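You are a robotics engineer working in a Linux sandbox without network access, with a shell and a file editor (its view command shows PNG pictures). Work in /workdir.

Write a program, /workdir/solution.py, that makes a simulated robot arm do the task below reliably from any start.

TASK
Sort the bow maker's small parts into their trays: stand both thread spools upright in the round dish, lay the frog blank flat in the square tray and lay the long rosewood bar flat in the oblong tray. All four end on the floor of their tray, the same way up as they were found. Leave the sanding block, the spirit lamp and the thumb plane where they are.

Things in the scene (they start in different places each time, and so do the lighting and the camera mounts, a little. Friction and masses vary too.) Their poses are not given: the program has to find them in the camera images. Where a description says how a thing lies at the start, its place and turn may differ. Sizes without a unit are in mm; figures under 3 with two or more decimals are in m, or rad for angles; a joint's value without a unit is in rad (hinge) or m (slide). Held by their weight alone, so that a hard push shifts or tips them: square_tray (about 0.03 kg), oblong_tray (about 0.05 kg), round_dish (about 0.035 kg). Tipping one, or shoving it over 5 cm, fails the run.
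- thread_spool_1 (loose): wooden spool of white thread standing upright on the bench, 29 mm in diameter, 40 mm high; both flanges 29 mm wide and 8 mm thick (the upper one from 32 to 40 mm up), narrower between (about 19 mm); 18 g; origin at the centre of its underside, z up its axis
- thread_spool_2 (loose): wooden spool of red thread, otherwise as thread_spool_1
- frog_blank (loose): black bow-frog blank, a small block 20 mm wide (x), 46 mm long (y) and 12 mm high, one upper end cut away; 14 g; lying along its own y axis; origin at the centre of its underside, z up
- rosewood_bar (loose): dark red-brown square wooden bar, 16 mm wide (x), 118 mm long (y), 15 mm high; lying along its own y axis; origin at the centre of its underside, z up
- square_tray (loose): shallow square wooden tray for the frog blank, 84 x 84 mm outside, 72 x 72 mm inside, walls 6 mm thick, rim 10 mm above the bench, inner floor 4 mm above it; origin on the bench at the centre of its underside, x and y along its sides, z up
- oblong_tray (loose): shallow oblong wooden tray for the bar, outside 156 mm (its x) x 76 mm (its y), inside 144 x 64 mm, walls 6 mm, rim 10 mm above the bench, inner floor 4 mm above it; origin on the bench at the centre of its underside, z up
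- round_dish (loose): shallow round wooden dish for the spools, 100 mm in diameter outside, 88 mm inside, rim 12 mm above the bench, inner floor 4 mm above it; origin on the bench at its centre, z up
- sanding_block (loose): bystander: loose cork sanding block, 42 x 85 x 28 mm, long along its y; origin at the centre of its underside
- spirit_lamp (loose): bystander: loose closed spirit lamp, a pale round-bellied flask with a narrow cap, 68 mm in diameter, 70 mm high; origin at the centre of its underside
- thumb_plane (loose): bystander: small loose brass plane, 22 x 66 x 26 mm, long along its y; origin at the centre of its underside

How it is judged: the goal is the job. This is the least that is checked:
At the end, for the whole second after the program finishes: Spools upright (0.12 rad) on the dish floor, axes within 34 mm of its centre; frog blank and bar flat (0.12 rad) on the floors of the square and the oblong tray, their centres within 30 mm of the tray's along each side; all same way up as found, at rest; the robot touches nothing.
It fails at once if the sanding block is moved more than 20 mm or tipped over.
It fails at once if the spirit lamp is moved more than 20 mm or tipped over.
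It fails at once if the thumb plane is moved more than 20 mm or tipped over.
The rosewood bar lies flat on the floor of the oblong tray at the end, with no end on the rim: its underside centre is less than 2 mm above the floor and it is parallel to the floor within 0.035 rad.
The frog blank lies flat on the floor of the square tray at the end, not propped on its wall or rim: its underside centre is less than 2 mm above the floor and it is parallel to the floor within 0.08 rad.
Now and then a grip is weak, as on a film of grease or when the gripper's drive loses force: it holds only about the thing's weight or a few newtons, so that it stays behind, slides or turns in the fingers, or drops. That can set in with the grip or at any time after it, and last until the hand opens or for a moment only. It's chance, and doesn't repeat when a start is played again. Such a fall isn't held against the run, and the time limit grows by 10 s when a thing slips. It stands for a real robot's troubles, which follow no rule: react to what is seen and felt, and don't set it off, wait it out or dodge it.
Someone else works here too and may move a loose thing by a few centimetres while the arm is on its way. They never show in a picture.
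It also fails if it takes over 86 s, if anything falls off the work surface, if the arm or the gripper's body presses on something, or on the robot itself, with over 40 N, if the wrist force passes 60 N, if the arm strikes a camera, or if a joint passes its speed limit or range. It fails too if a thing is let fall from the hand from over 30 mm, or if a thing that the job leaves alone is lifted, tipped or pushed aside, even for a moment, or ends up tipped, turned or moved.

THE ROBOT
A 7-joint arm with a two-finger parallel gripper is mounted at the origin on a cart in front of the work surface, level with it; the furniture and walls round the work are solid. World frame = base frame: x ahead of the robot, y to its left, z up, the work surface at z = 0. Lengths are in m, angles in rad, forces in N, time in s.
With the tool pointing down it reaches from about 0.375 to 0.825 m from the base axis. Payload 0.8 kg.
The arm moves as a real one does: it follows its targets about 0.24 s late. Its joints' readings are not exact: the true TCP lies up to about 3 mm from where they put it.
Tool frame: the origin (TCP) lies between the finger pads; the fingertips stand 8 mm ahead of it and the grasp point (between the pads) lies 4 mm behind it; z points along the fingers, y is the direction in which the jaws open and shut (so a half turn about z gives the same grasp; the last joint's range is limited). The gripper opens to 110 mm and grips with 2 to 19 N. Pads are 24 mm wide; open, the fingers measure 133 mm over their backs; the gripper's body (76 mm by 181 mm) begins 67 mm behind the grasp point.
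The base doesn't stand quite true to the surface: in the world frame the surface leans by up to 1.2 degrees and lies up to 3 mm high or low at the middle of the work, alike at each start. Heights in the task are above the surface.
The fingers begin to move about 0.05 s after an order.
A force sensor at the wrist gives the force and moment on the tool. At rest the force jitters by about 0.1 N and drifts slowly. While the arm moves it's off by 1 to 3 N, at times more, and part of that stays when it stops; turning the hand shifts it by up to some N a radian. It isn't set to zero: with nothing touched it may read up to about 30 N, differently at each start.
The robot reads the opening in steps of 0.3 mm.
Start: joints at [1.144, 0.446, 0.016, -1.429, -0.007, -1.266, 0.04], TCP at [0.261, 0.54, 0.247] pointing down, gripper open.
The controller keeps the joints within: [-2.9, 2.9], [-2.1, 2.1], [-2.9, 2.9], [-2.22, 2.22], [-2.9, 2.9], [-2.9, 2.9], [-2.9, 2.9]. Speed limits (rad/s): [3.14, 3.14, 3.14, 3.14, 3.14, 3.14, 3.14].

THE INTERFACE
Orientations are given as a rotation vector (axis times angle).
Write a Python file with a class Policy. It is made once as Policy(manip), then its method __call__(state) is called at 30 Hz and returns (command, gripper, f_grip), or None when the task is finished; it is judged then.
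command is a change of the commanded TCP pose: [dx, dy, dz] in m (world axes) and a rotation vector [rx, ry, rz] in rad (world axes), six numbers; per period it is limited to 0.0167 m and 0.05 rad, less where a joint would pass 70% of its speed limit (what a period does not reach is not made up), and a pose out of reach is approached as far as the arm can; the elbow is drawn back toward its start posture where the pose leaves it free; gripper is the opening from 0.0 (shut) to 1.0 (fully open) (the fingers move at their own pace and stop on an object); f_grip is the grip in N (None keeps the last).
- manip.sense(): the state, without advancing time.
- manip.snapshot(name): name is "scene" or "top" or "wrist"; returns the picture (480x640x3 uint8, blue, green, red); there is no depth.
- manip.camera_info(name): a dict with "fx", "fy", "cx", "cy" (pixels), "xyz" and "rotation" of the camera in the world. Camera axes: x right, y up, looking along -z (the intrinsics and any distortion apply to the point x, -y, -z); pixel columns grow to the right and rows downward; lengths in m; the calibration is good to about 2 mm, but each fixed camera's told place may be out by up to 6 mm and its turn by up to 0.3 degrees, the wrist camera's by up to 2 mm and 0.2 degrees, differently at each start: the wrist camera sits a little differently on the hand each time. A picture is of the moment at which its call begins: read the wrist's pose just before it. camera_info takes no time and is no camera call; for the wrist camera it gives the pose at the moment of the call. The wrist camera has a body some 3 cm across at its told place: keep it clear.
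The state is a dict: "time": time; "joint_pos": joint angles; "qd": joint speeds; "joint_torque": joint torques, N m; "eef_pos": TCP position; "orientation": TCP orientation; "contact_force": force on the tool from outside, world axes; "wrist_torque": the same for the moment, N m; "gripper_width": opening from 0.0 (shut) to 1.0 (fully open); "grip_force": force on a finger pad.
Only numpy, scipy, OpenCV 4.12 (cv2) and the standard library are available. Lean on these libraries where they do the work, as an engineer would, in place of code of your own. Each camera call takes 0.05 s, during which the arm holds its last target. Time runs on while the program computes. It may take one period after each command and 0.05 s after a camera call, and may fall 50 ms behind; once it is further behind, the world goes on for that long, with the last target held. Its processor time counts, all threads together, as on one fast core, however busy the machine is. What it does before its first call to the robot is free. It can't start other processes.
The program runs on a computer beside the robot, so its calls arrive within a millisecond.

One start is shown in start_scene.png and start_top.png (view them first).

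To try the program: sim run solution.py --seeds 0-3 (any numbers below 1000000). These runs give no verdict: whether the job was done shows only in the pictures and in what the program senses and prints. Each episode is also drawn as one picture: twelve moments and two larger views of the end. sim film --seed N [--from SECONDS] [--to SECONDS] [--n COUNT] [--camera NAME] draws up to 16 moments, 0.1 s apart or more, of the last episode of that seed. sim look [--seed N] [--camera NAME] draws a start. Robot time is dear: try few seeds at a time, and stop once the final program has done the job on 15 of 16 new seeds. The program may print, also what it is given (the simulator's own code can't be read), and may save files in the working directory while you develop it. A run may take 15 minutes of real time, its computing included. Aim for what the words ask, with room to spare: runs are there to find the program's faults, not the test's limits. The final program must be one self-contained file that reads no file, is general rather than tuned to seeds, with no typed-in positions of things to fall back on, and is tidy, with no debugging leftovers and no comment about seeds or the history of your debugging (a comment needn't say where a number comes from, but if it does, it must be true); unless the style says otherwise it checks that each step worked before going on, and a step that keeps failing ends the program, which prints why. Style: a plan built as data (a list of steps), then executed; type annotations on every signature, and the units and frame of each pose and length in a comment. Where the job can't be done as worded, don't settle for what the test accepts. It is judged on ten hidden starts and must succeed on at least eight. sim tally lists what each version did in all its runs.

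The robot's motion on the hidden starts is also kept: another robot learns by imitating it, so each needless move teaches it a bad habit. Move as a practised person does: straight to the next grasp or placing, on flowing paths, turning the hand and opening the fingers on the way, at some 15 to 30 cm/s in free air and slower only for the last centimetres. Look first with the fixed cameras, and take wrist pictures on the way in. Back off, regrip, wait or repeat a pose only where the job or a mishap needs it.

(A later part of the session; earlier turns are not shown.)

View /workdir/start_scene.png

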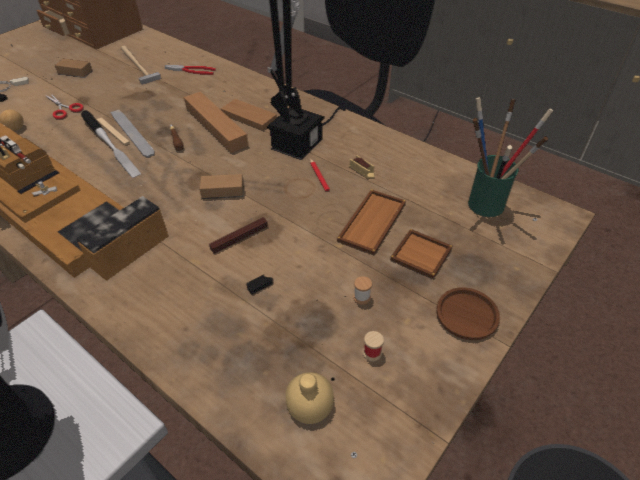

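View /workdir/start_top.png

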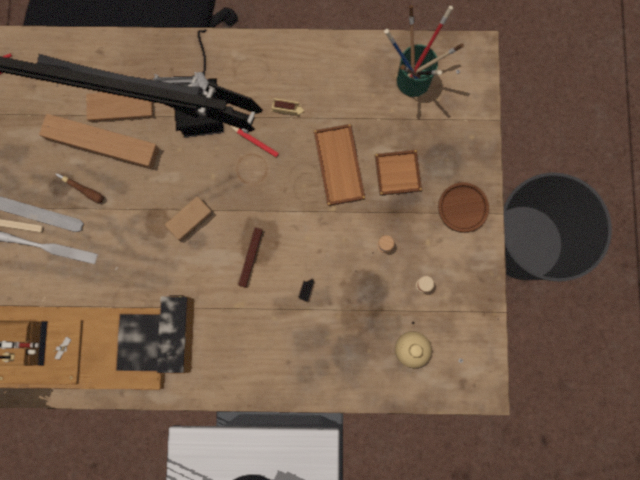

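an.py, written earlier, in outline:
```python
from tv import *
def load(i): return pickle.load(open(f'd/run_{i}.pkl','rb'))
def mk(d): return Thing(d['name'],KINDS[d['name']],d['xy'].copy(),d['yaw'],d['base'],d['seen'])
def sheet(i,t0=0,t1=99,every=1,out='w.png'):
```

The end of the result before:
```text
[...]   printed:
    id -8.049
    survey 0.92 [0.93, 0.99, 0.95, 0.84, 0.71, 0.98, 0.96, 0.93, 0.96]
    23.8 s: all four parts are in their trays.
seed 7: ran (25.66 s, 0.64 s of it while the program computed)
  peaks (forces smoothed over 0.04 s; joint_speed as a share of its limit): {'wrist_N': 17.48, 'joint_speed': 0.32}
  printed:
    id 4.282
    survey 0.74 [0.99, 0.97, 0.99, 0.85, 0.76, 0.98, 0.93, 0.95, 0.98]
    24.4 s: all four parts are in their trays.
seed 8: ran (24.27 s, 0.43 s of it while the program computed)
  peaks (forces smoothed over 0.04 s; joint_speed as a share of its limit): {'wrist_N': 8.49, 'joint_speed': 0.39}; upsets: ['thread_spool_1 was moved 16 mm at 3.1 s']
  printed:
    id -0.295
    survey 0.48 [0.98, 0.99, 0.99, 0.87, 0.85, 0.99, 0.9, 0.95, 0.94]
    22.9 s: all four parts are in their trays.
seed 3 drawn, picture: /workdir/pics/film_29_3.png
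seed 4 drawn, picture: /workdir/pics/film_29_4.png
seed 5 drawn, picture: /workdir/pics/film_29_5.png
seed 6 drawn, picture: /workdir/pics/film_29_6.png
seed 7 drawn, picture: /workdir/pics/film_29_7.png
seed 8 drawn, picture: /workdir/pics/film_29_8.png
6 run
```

```bash
cd /workdir; cat > ends.py <<'E'
import sys,cv2,numpy as np,glob
fs=[f for p in sys.argv[1:] for f in sorted(glob.glob(f'pics/film_{p}_*.png'),key=lambda f:int(f.split('_')[-1][:-4]))]
ims=[]
for f in fs:
    im=cv2.imread(f);o=np.hstack([cv2.resize(im[675:,:600],(400,300),interpolation=cv2.INTER_AREA),cv2.resize(im[450:675,900:][40:215,60:293],(400,300),interpolation=cv2.INTER_CUBIC)[:,:],cv2.resize(im[760:1060,800:1100],(300,300))])[:, :]
    o=np.ascontiguousarray(o);cv2.putText(o,f.split('_')[-1][:-4],(5,45),0,1,(255,255,255),2);ims.append(o)
if len(ims)%2: ims.append(ims[0]*0)
cv2.imwrite('e.png',np.vstack([np.hstack(ims[i:i+2]) for i in range(0,len(ims),2)]))
E
python3 ends.py 29; OMP_NUM_THREADS=1 python3 rp.py; python3 an.py 4.282 | head -8;python3 an.py -17.958 | head -9;  python3 an.py -17.958 16 27 | tail -30
cat > fz.py <<'E'
from an import *
for f in sorted(glob.glob('d/run_*')):
    log,pics,ev=pickle.load(open(f,'rb'));T=np.array([l[0]['time'] for l in log]);F=np.array([l[0]['contact_force'] for l in log]);o=[]
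    for t,n,p,g in ev:
        m=(T>t-.2)&(T<t+.8);b=np.median(F[(T>t-.7)&(T<t-.3)],0);o.append('%s %.1f %.0fN'%(n[:3],(p[2]-g[2])*1e3,np.linalg.norm(F[m]-b,axis=1).max()))
    print(f,' | '.join(o))
E
python3 fz.py
```

View /workdir/e.png

View /workdir/o.png

View /workdir/w.png

```text
-0.295 7.83 spool B jump 17.5 score 0.89
-0.295 miss 5.0 7.3 7.6 9.3 9.6 12.3 12.6 15.1 17.6 17.9 20.2 20.4 ms 30 58
-17.958 miss 5.9 8.7 10.9 13.8 16.1 17.8 18.1 18.3 18.6 24.5 ms 33 49
-8.049 miss 5.4 7.4 7.7 7.9 8.2 11.1 13.6 13.9 16.4 18.9 21.3 ms 34 67
3.549 16.53 spool A jump 26.8 score 0.79
3.549 17.28 spool A jump 25.8 score 0.73
3.549 19.28 spool A jump 26.3 score 0.67
3.549 miss 6.3 8.7 13.7 15.8 20.2 20.4 23.0 23.3 23.5 ms 30 59
4.282 13.94 spool A jump 11.6 score 0.93
4.282 miss 4.9 5.1 5.4 8.1 10.9 13.4 15.9 18.6 21.5 ms 28 46
7.228 3.36 spool B jump 29.9 score 0.94
7.228 miss 6.2 8.8 9.0 11.5 11.7 14.7 15.0 17.6 20.0 20.3 22.6 ms 32 53
4.38 rosewood bar [468.5 -44.    5.1 250.9] [0.7 0.5 3.6 0.1]
6.78 oblong tray [ 623.6 -142.     7.3  139.2] [ 1.4  0.2  1.8 -0.5]
9.29 spool B [ 397.9 -139.6   20.2 -247.8] [0.2 0.2 3.7 0. ]
12.22 round dish [ 577.8 -419.9   22.1 -247.1] [ 1.  -0.   1.9  0.7]
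14.93 spool A [ 404.4 -334.5   19.9 -444.5] [ 0.1  0.4  3.4 -0.5]
17.23 round dish [ 540.  -408.8   22.1 -282.6] [ 0.9 -0.2  1.9  2.8]
20.14 frog blank [ 386.7 -227.6    4.7 -724.1] [-0.2  0.1  3.2 -0.8]
23.19 square tray [ 637.2 -316.     7.3  -99.4] [ 0.4 -0.2  1.8  0.4]
4.28 spool B [ 446.7   18.5   20.2 -225.9] [-0.2  0.2  3.7  0.2]
7.38 round dish [ 624.  -296.8   21.9 -225.6] [ 1.9 -0.3  1.7  0.5]
9.93 spool A [ 433.4 -215.5   20.2 -338.6] [0.  0.4 3.7 0.1]
12.39 round dish [ 585.9 -286.2   22.  -260.1] [ 1.3 -0.2  1.8  1.2]
14.74 frog blank [ 490.1 -146.9    4.9   12.8] [0.  0.5 3.4 2.1]
17.38 square tray [ 542.3 -409.     7.3 -158.1] [ 0.6  0.6  1.8 -0. ]
19.93 rosewood bar [ 429.9 -310.7    4.9  -16.2] [ 1.4  0.4  3.4 -0.5]
23.14 rosewood bar [ 427.9 -306.4    5.   -14.9] [ 1.4  0.7  3.5 -1.4]
26.16 oblong tray [ 678.8 -120.6    7.3 -119.4] [ 1.   0.8  1.8 -1.6]
12.39 round dish [ 585.9 -286.2   22.  -260.1] [ 1.3 -0.2  1.8  1.2]
14.74 frog blank [ 490.1 -146.9    4.9   12.8] [0.  0.5 3.4 2.1]
17.38 square tray [ 542.3 -409.     7.3 -158.1] [ 0.6  0.6  1.8 -0. ]
19.93 rosewood bar [ 429.9 -310.7    4.9  -16.2] [ 1.4  0.4  3.4 -0.5]
23.14 rosewood bar [ 427.9 -306.4    5.   -14.9] [ 1.4  0.7  3.5 -1.4]
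26.16 oblong tray [ 678.8 -120.6    7.3 -119.4] [ 1.   0.8  1.8 -1.6]
16.07 z44 *squy 0.14 [0. 0.] | rouh 0.74 [1.1 0.1] | spoA 1.00 [-0.3  0.7]
16.32 z45 *squy 0.80 [ 6.5 -2.9] | rouh 0.81 [-0.1 -1. ] | spoA 1.00 [ 0.1 -2.2]
16.57 z45 *squy 0.84 [-1.3  2.9] | rouh 0.69 [-1.1  1.9] | spoA 0.99 [-0.2  1.2]
16.82 z35 *squy 0.83 [-0.6 -1.6]
17.54 z12 squy 0.82 [ 0.  -0.3] | *frok 0.67 [-0.  -1.7]
17.82 z12 squy 0.85 [-0.1  0. ] | frok 0.75 [0.2 0.5] | *rosr 0.00 [0. 0.]
18.07 z28 squy 0.83 [0.2 0.1] | frok 0.85 [-0.1  0.3] | *rosr 0.03 [0. 0.]
18.32 z64 squy 0.89 [0.4 1. ] | frok 0.96 [-0.5  0.4] | *rosr 0.56 [0. 0.]
18.57 z72 squy 0.97 [1.  0.1] | frok 0.96 [-0.4  0.6] | *rosr 0.37 [0. 0.]
18.82 z73 frok 0.82 [-0.2  0.4] | *rosr 0.87 [-1.7 -0.5]
19.07 z71 frok 0.72 [-0.1 -0.7] | *rosr 0.95 [ 1.2 -0.3]
19.32 z63 *rosr 0.95 [-0. -0.]
19.57 z32 *rosr 0.88 [-1.3  0.1]
21.79 z88 *rosr 0.93 [ 2.6 -0.4]
22.04 z93 *rosr 0.97 [0.1 0.1]
22.29 z87 *rosr 0.95 [ 0.  -0.1]
22.54 z64 *rosr 0.94 [0.1 0.1]
22.79 z32 *rosr 0.92 [-1.4  0. ]
24.54 z71 *obly 0.38 [0. 0.] | rouh 0.68 [ 1.3 -0.3] | spoA 1.00 [0.4 1.1]
24.79 z73 *obly 0.77 [ 4.5 -0.3] | rouh 0.72 [-1.9 -3.8] | spoA 0.81 [-0.3 -3. ]
25.04 z74 *obly 0.74 [ 0.7 -0.8]
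25.29 z70 *obly 0.81 [-2.   0.5]
25.54 z45 *obly 0.79 [0.1 0.2]
26.32 z16 obly 0.77 [0.1 0.1] | *rosr 0.71 [ 0.1 -0.1]
d/run_-0.295.pkl spo 3.5 9N | rou 1.8 3N | spo 3.6 6N | rou 1.7 1N | fro 3.4 7N | squ 1.6 7N | ros 3.4 4N | obl 1.9 1N
d/run_-17.958.pkl spo 3.7 15N | rou 1.7 4N | spo 3.7 5N | rou 1.8 1N | fro 3.4 3N | squ 1.8 1N | ros 3.4 3N | ros 3.5 3N | obl 1.8 2N
d/run_-8.049.pkl spo 3.2 10N | rou 1.8 2N | ros 3.4 3N | obl 1.8 2N | fro 3.6 3N | squ 1.8 3N | spo 3.7 1N | rou 1.7 1N
d/run_3.549.pkl fro 3.3 3N | squ 1.6 7N | spo 3.3 7N | rou 1.9 2N | spo 3.1 2N | rou 1.9 2N | ros 3.2 3N | obl 1.8 2N
d/run_4.282.pkl ros 3.6 19N | obl 1.8 2N | spo 3.7 3N | rou 1.9 2N | spo 3.4 6N | rou 1.9 2N | fro 3.2 3N | squ 1.8 2N
d/run_7.228.pkl spo 3.2 3N | rou 1.7 3N | ros 3.5 5N | obl 1.9 3N | fro 3.5 5N | squ 1.8 3N | spo 3.6 6N | rou 1.7 1N
```

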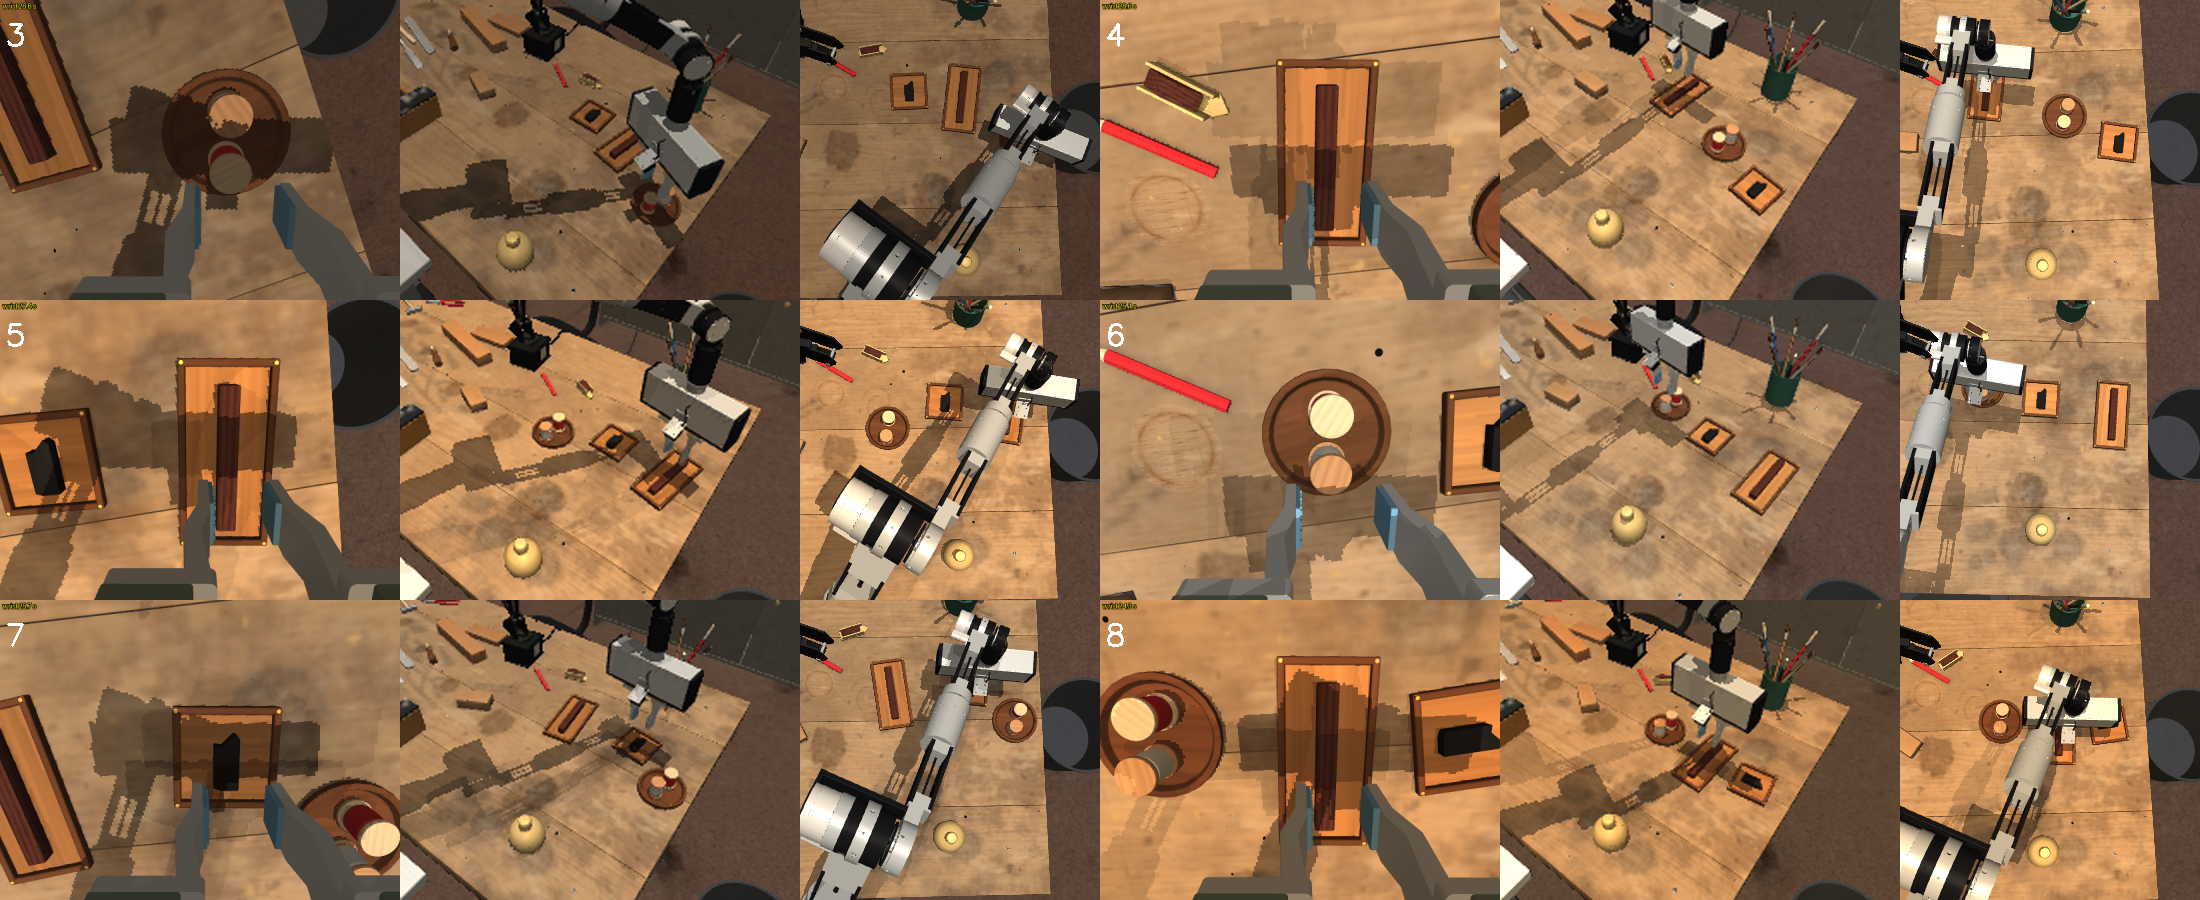

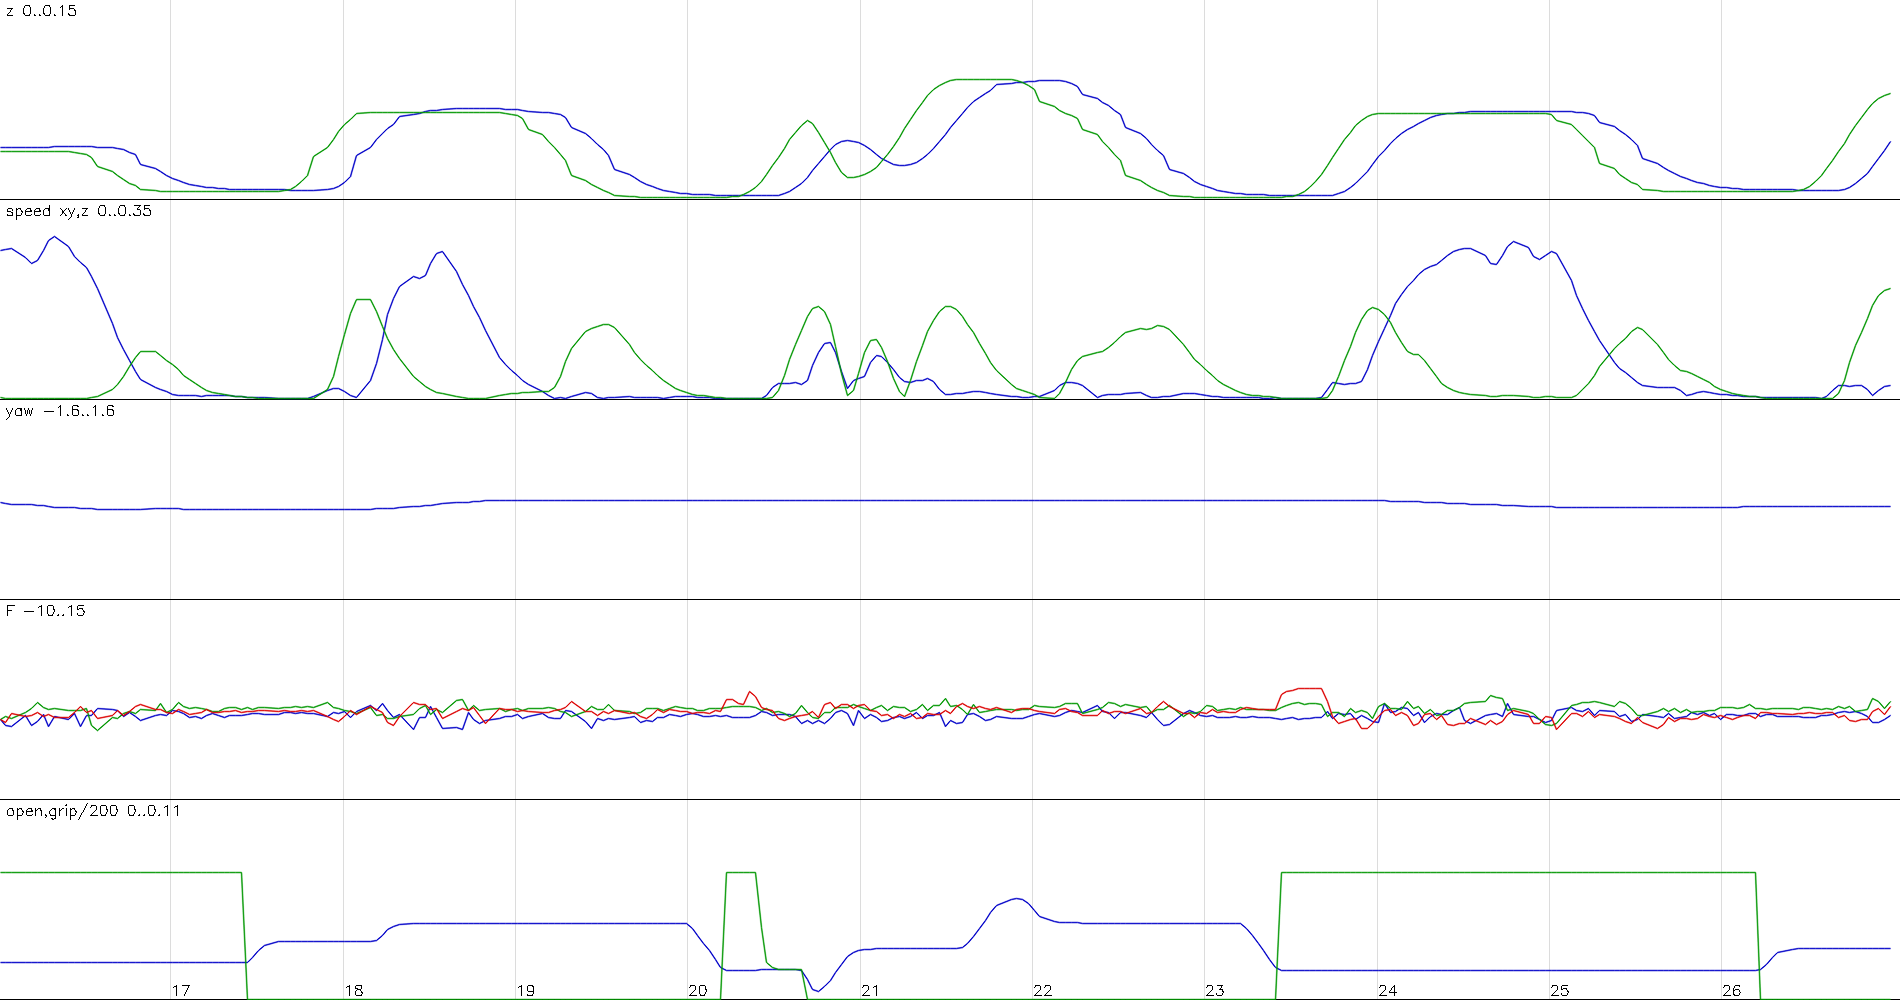

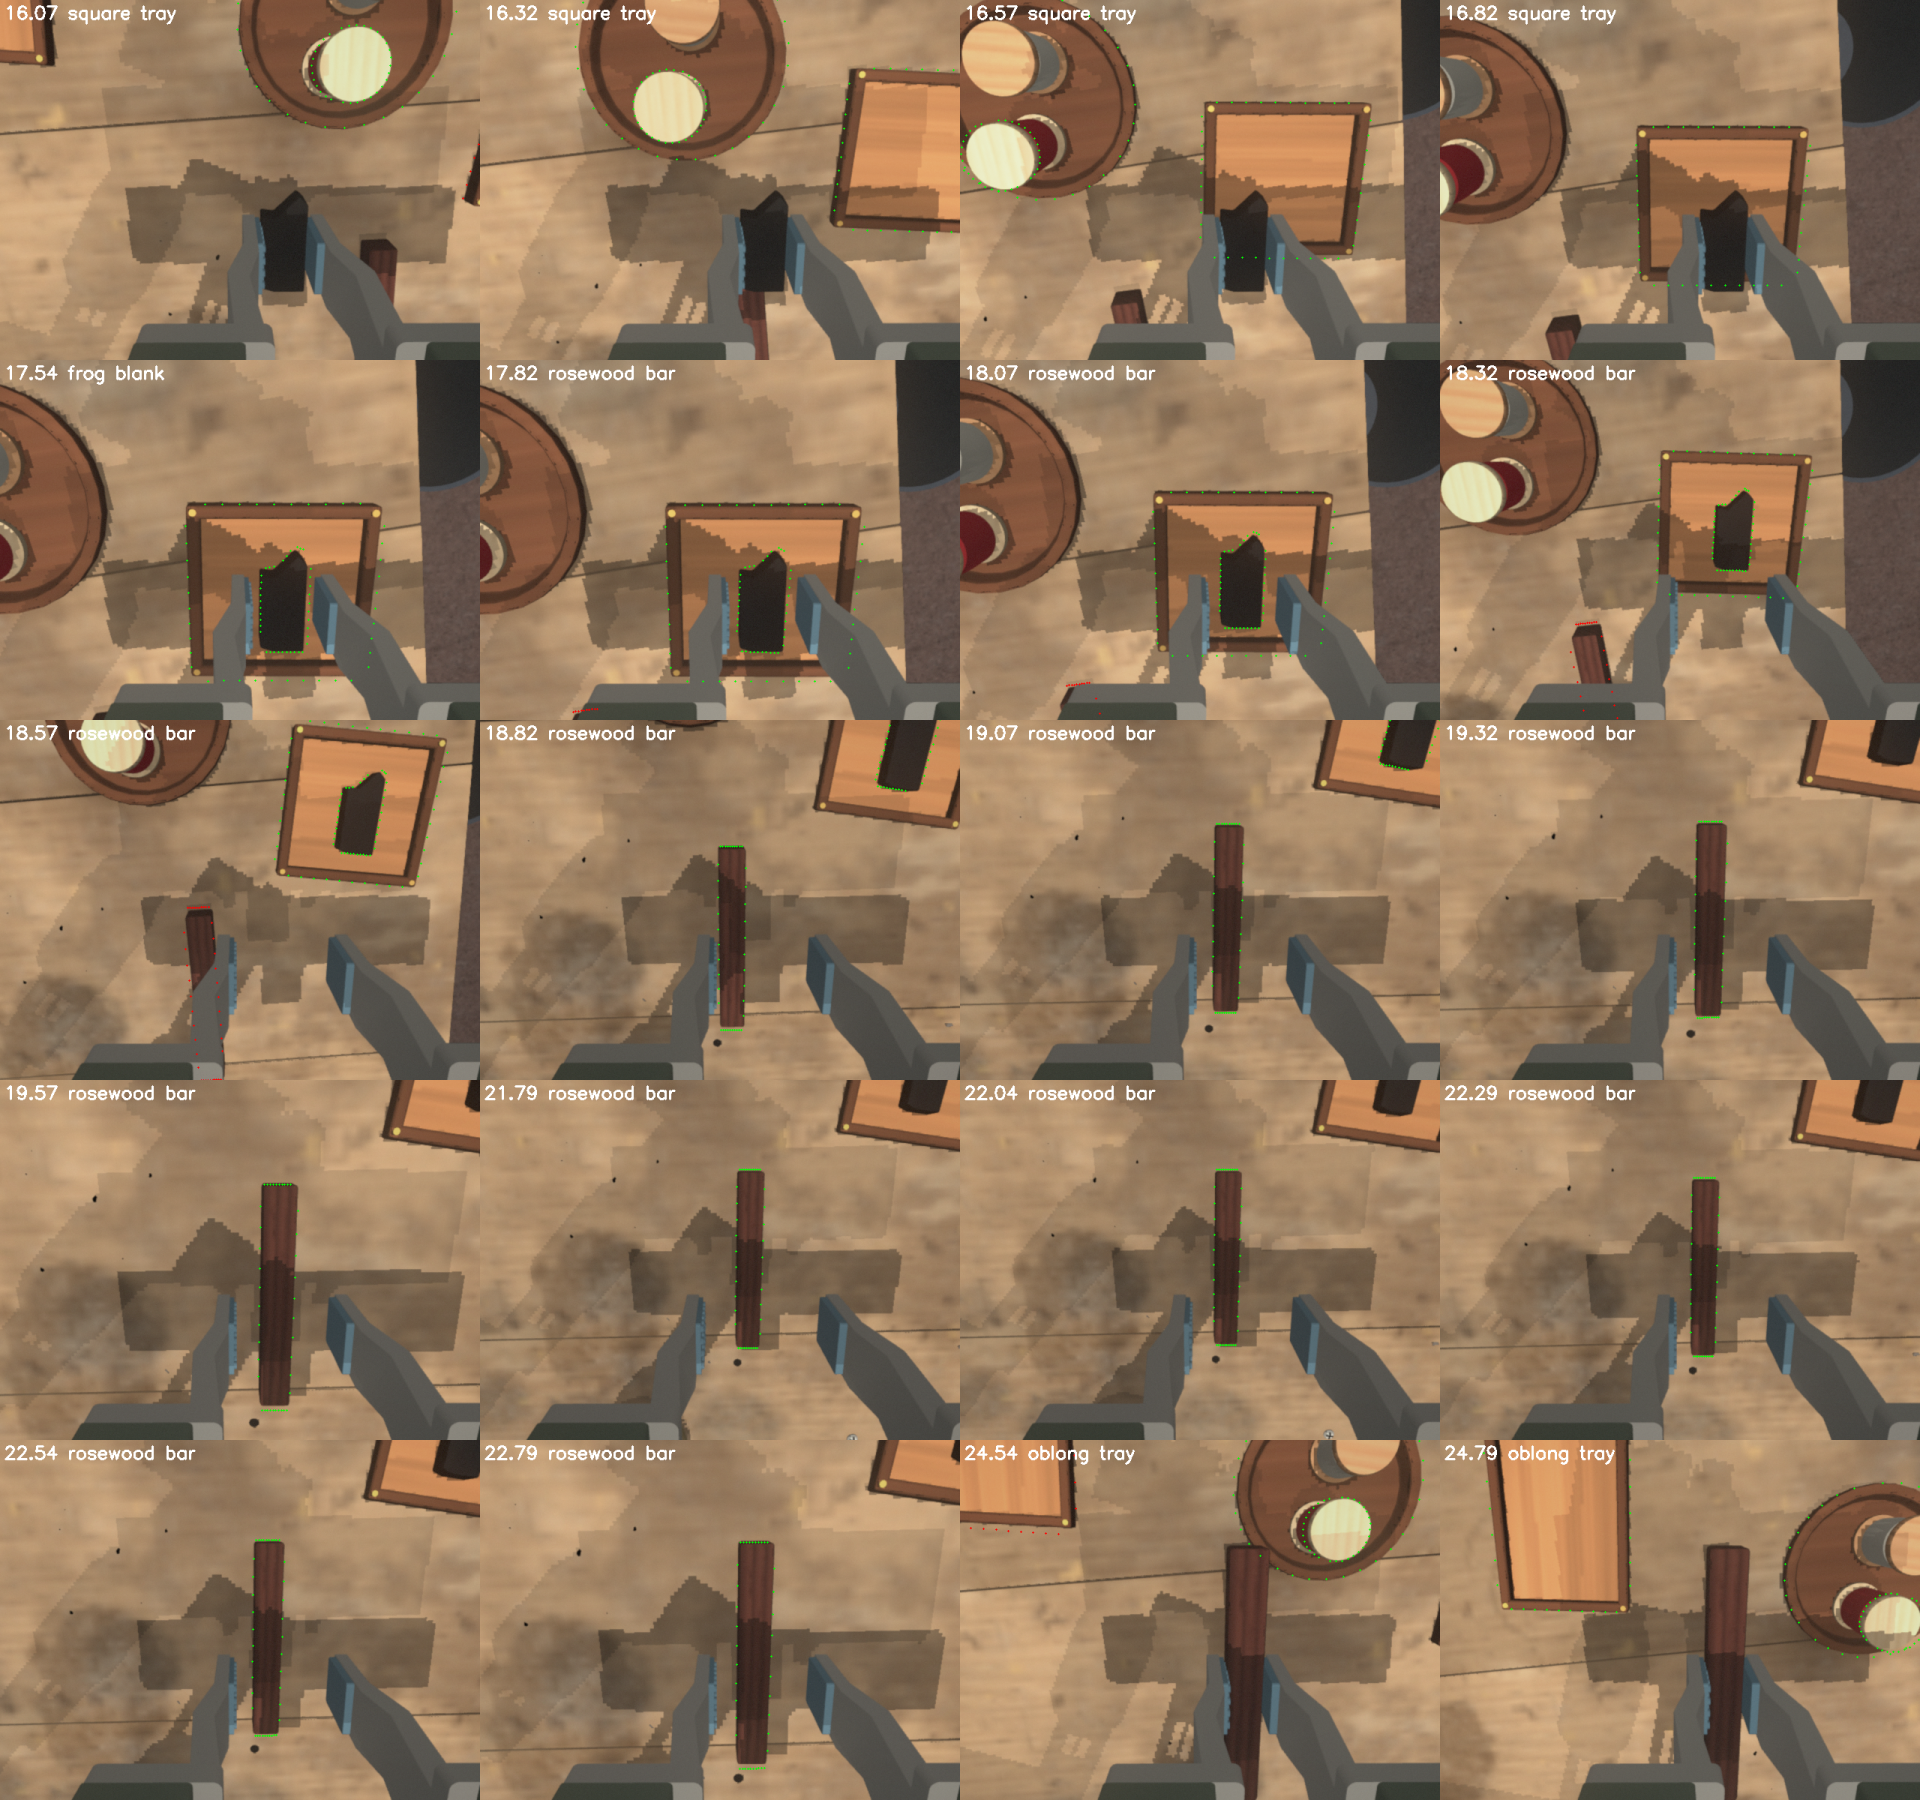

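```bash
cd /workdir; OMP_NUM_THREADS=1 python3 rp.py 3.549 4.282; python3 - <<'E'
from an import *
np.set_printoptions(precision=1)
log,pics,ev=load('4.282')
for l in log:
    if 4.1<l[0]['time']<5.1: print('%.2f'%l[0]['time'],l[1][:3]*1e3,l[2][:3]*1e3,l[0]['contact_force']-log[0][0]['contact_force'],'%.1f %.1f'%(l[0]['gripper_width']*110,l[0]['grip_force']))
E
```

View /workdir/w.png

```text
3.549 16.53 spool A jump 26.8 score 0.79
3.549 17.28 spool A jump 25.8 score 0.73
3.549 19.28 spool A jump 26.3 score 0.67
3.549 miss 6.3 8.7 13.7 15.8 20.2 20.4 23.0 23.3 23.5 ms 31 93
4.282 13.94 spool A jump 11.6 score 0.93
4.282 miss 4.9 5.1 5.4 8.1 10.9 13.4 15.9 18.6 21.5 ms 29 62
4.11 [469.4 -44.   20. ] [468.3 -44.3   1.8] [-0.4 -1.3 -0.8] 41.9 0.0
4.14 [469.2 -44.   16.9] [468.2 -44.3   1.5] [-1.  -1.5 -0.1] 41.9 0.0
4.17 [469.  -44.   14.1] [468.1 -44.4   1.5] [-0.4 -1.2  0.1] 41.9 0.0
4.21 [468.9 -44.   11.8] [468.  -44.4   1.5] [-0.5 -1.2 -0.6] 41.9 0.0
4.24 [468.8 -44.    9.8] [467.9 -44.4   1.5] [-0.2 -0.7 -0.4] 41.9 0.0
4.28 [468.7 -44.    8.2] [467.8 -44.4   1.5] [ 0.2 -0.7 -0.5] 41.9 0.0
4.31 [468.6 -44.    6.9] [467.8 -44.4   1.5] [-0.1 -0.4  0.1] 41.9 0.0
4.34 [468.6 -44.    5.9] [467.8 -44.4   1.5] [-0.1 -0.4 -0.2] 41.9 0.0
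4.38 [468.5 -44.    5.1] [467.8 -44.4   1.5] [ 0.3 -0.4  0.1] 41.9 0.0
4.41 [468.5 -44.    4.5] [467.8 -44.4   1.5] [ 0.1 -0.6 -0. ] 41.9 0.0
4.44 [468.4 -43.9   4. ] [467.8 -44.4   1.5] [ 0.6 -0.3 -0.2] 41.6 0.0
4.47 [468.4 -43.8   3.7] [467.8 -44.4   1.5] [ 0.4 -0.2 -0.2] 38.8 0.0
4.51 [468.4 -43.7   3.4] [467.8 -44.4   1.5] [ 0.2 -0.1 -0.1] 35.2 0.0
4.54 [468.4 -43.8   3.2] [467.8 -44.4   1.5] [ 0.  -0.2  0.2] 31.0 0.0
4.58 [468.3 -43.8   3. ] [467.8 -44.4   1.5] [ 0.1 -0.   0.3] 26.7 0.0
4.61 [468.3 -43.9   2.9] [467.8 -44.4   1.5] [-0.1  0.   0. ] 21.8 0.0
4.64 [468.3 -43.9   2.8] [467.8 -44.4   1.5] [-0.1 -0.   0.1] 17.3 0.0
4.67 [468.3 -43.9   2.8] [467.8 -44.4   1.5] [-0.6  0.4  3.8] 15.8 14.0
4.71 [468.3 -43.9   2.7] [467.8 -44.4   1.6] [-1.8  1.   8.2] 15.8 14.0
4.74 [468.2 -43.9   2.7] [467.8 -44.4   2.1] [-3.   1.6 11.4] 15.8 14.0
4.78 [468.3 -44.    2.7] [467.8 -44.4   3.4] [-2.8  1.6 12.9] 15.8 14.0
4.81 [468.3 -44.    2.7] [467.8 -44.4   5.6] [-3.8  2.1 16.3] 15.8 14.0
4.84 [468.3 -44.    2.7] [467.8 -44.4   8.9] [-4.5  2.3 18.7] 15.8 14.0
4.88 [468.4 -44.1   2.8] [468.5 -44.9  20.8] [-3.8  2.  15.7] 15.8 14.0
4.96 [468.3 -44.1   2.8] [469.7 -45.6  25.6] [ 0.6 -0.2  0. ] 15.8 14.0
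4.99 [467.6 -44.1   3.2] [471.7 -46.9  29.7] [ 0.2  0.  -0.8] 15.8 14.0
5.03 [466.7 -44.    4.3] [474.6 -48.6  32.6] [ 0.  -0.  -0.9] 15.8 14.0
5.06 [466.  -43.8   6.3] [478.4 -51.   34.5] [-0.4 -0.2 -1.4] 15.8 14.0
5.09 [465.1 -43.7   8.9] [483.2 -53.9  35.4] [-0.1  0.2 -0.8] 15.8 14.0
```

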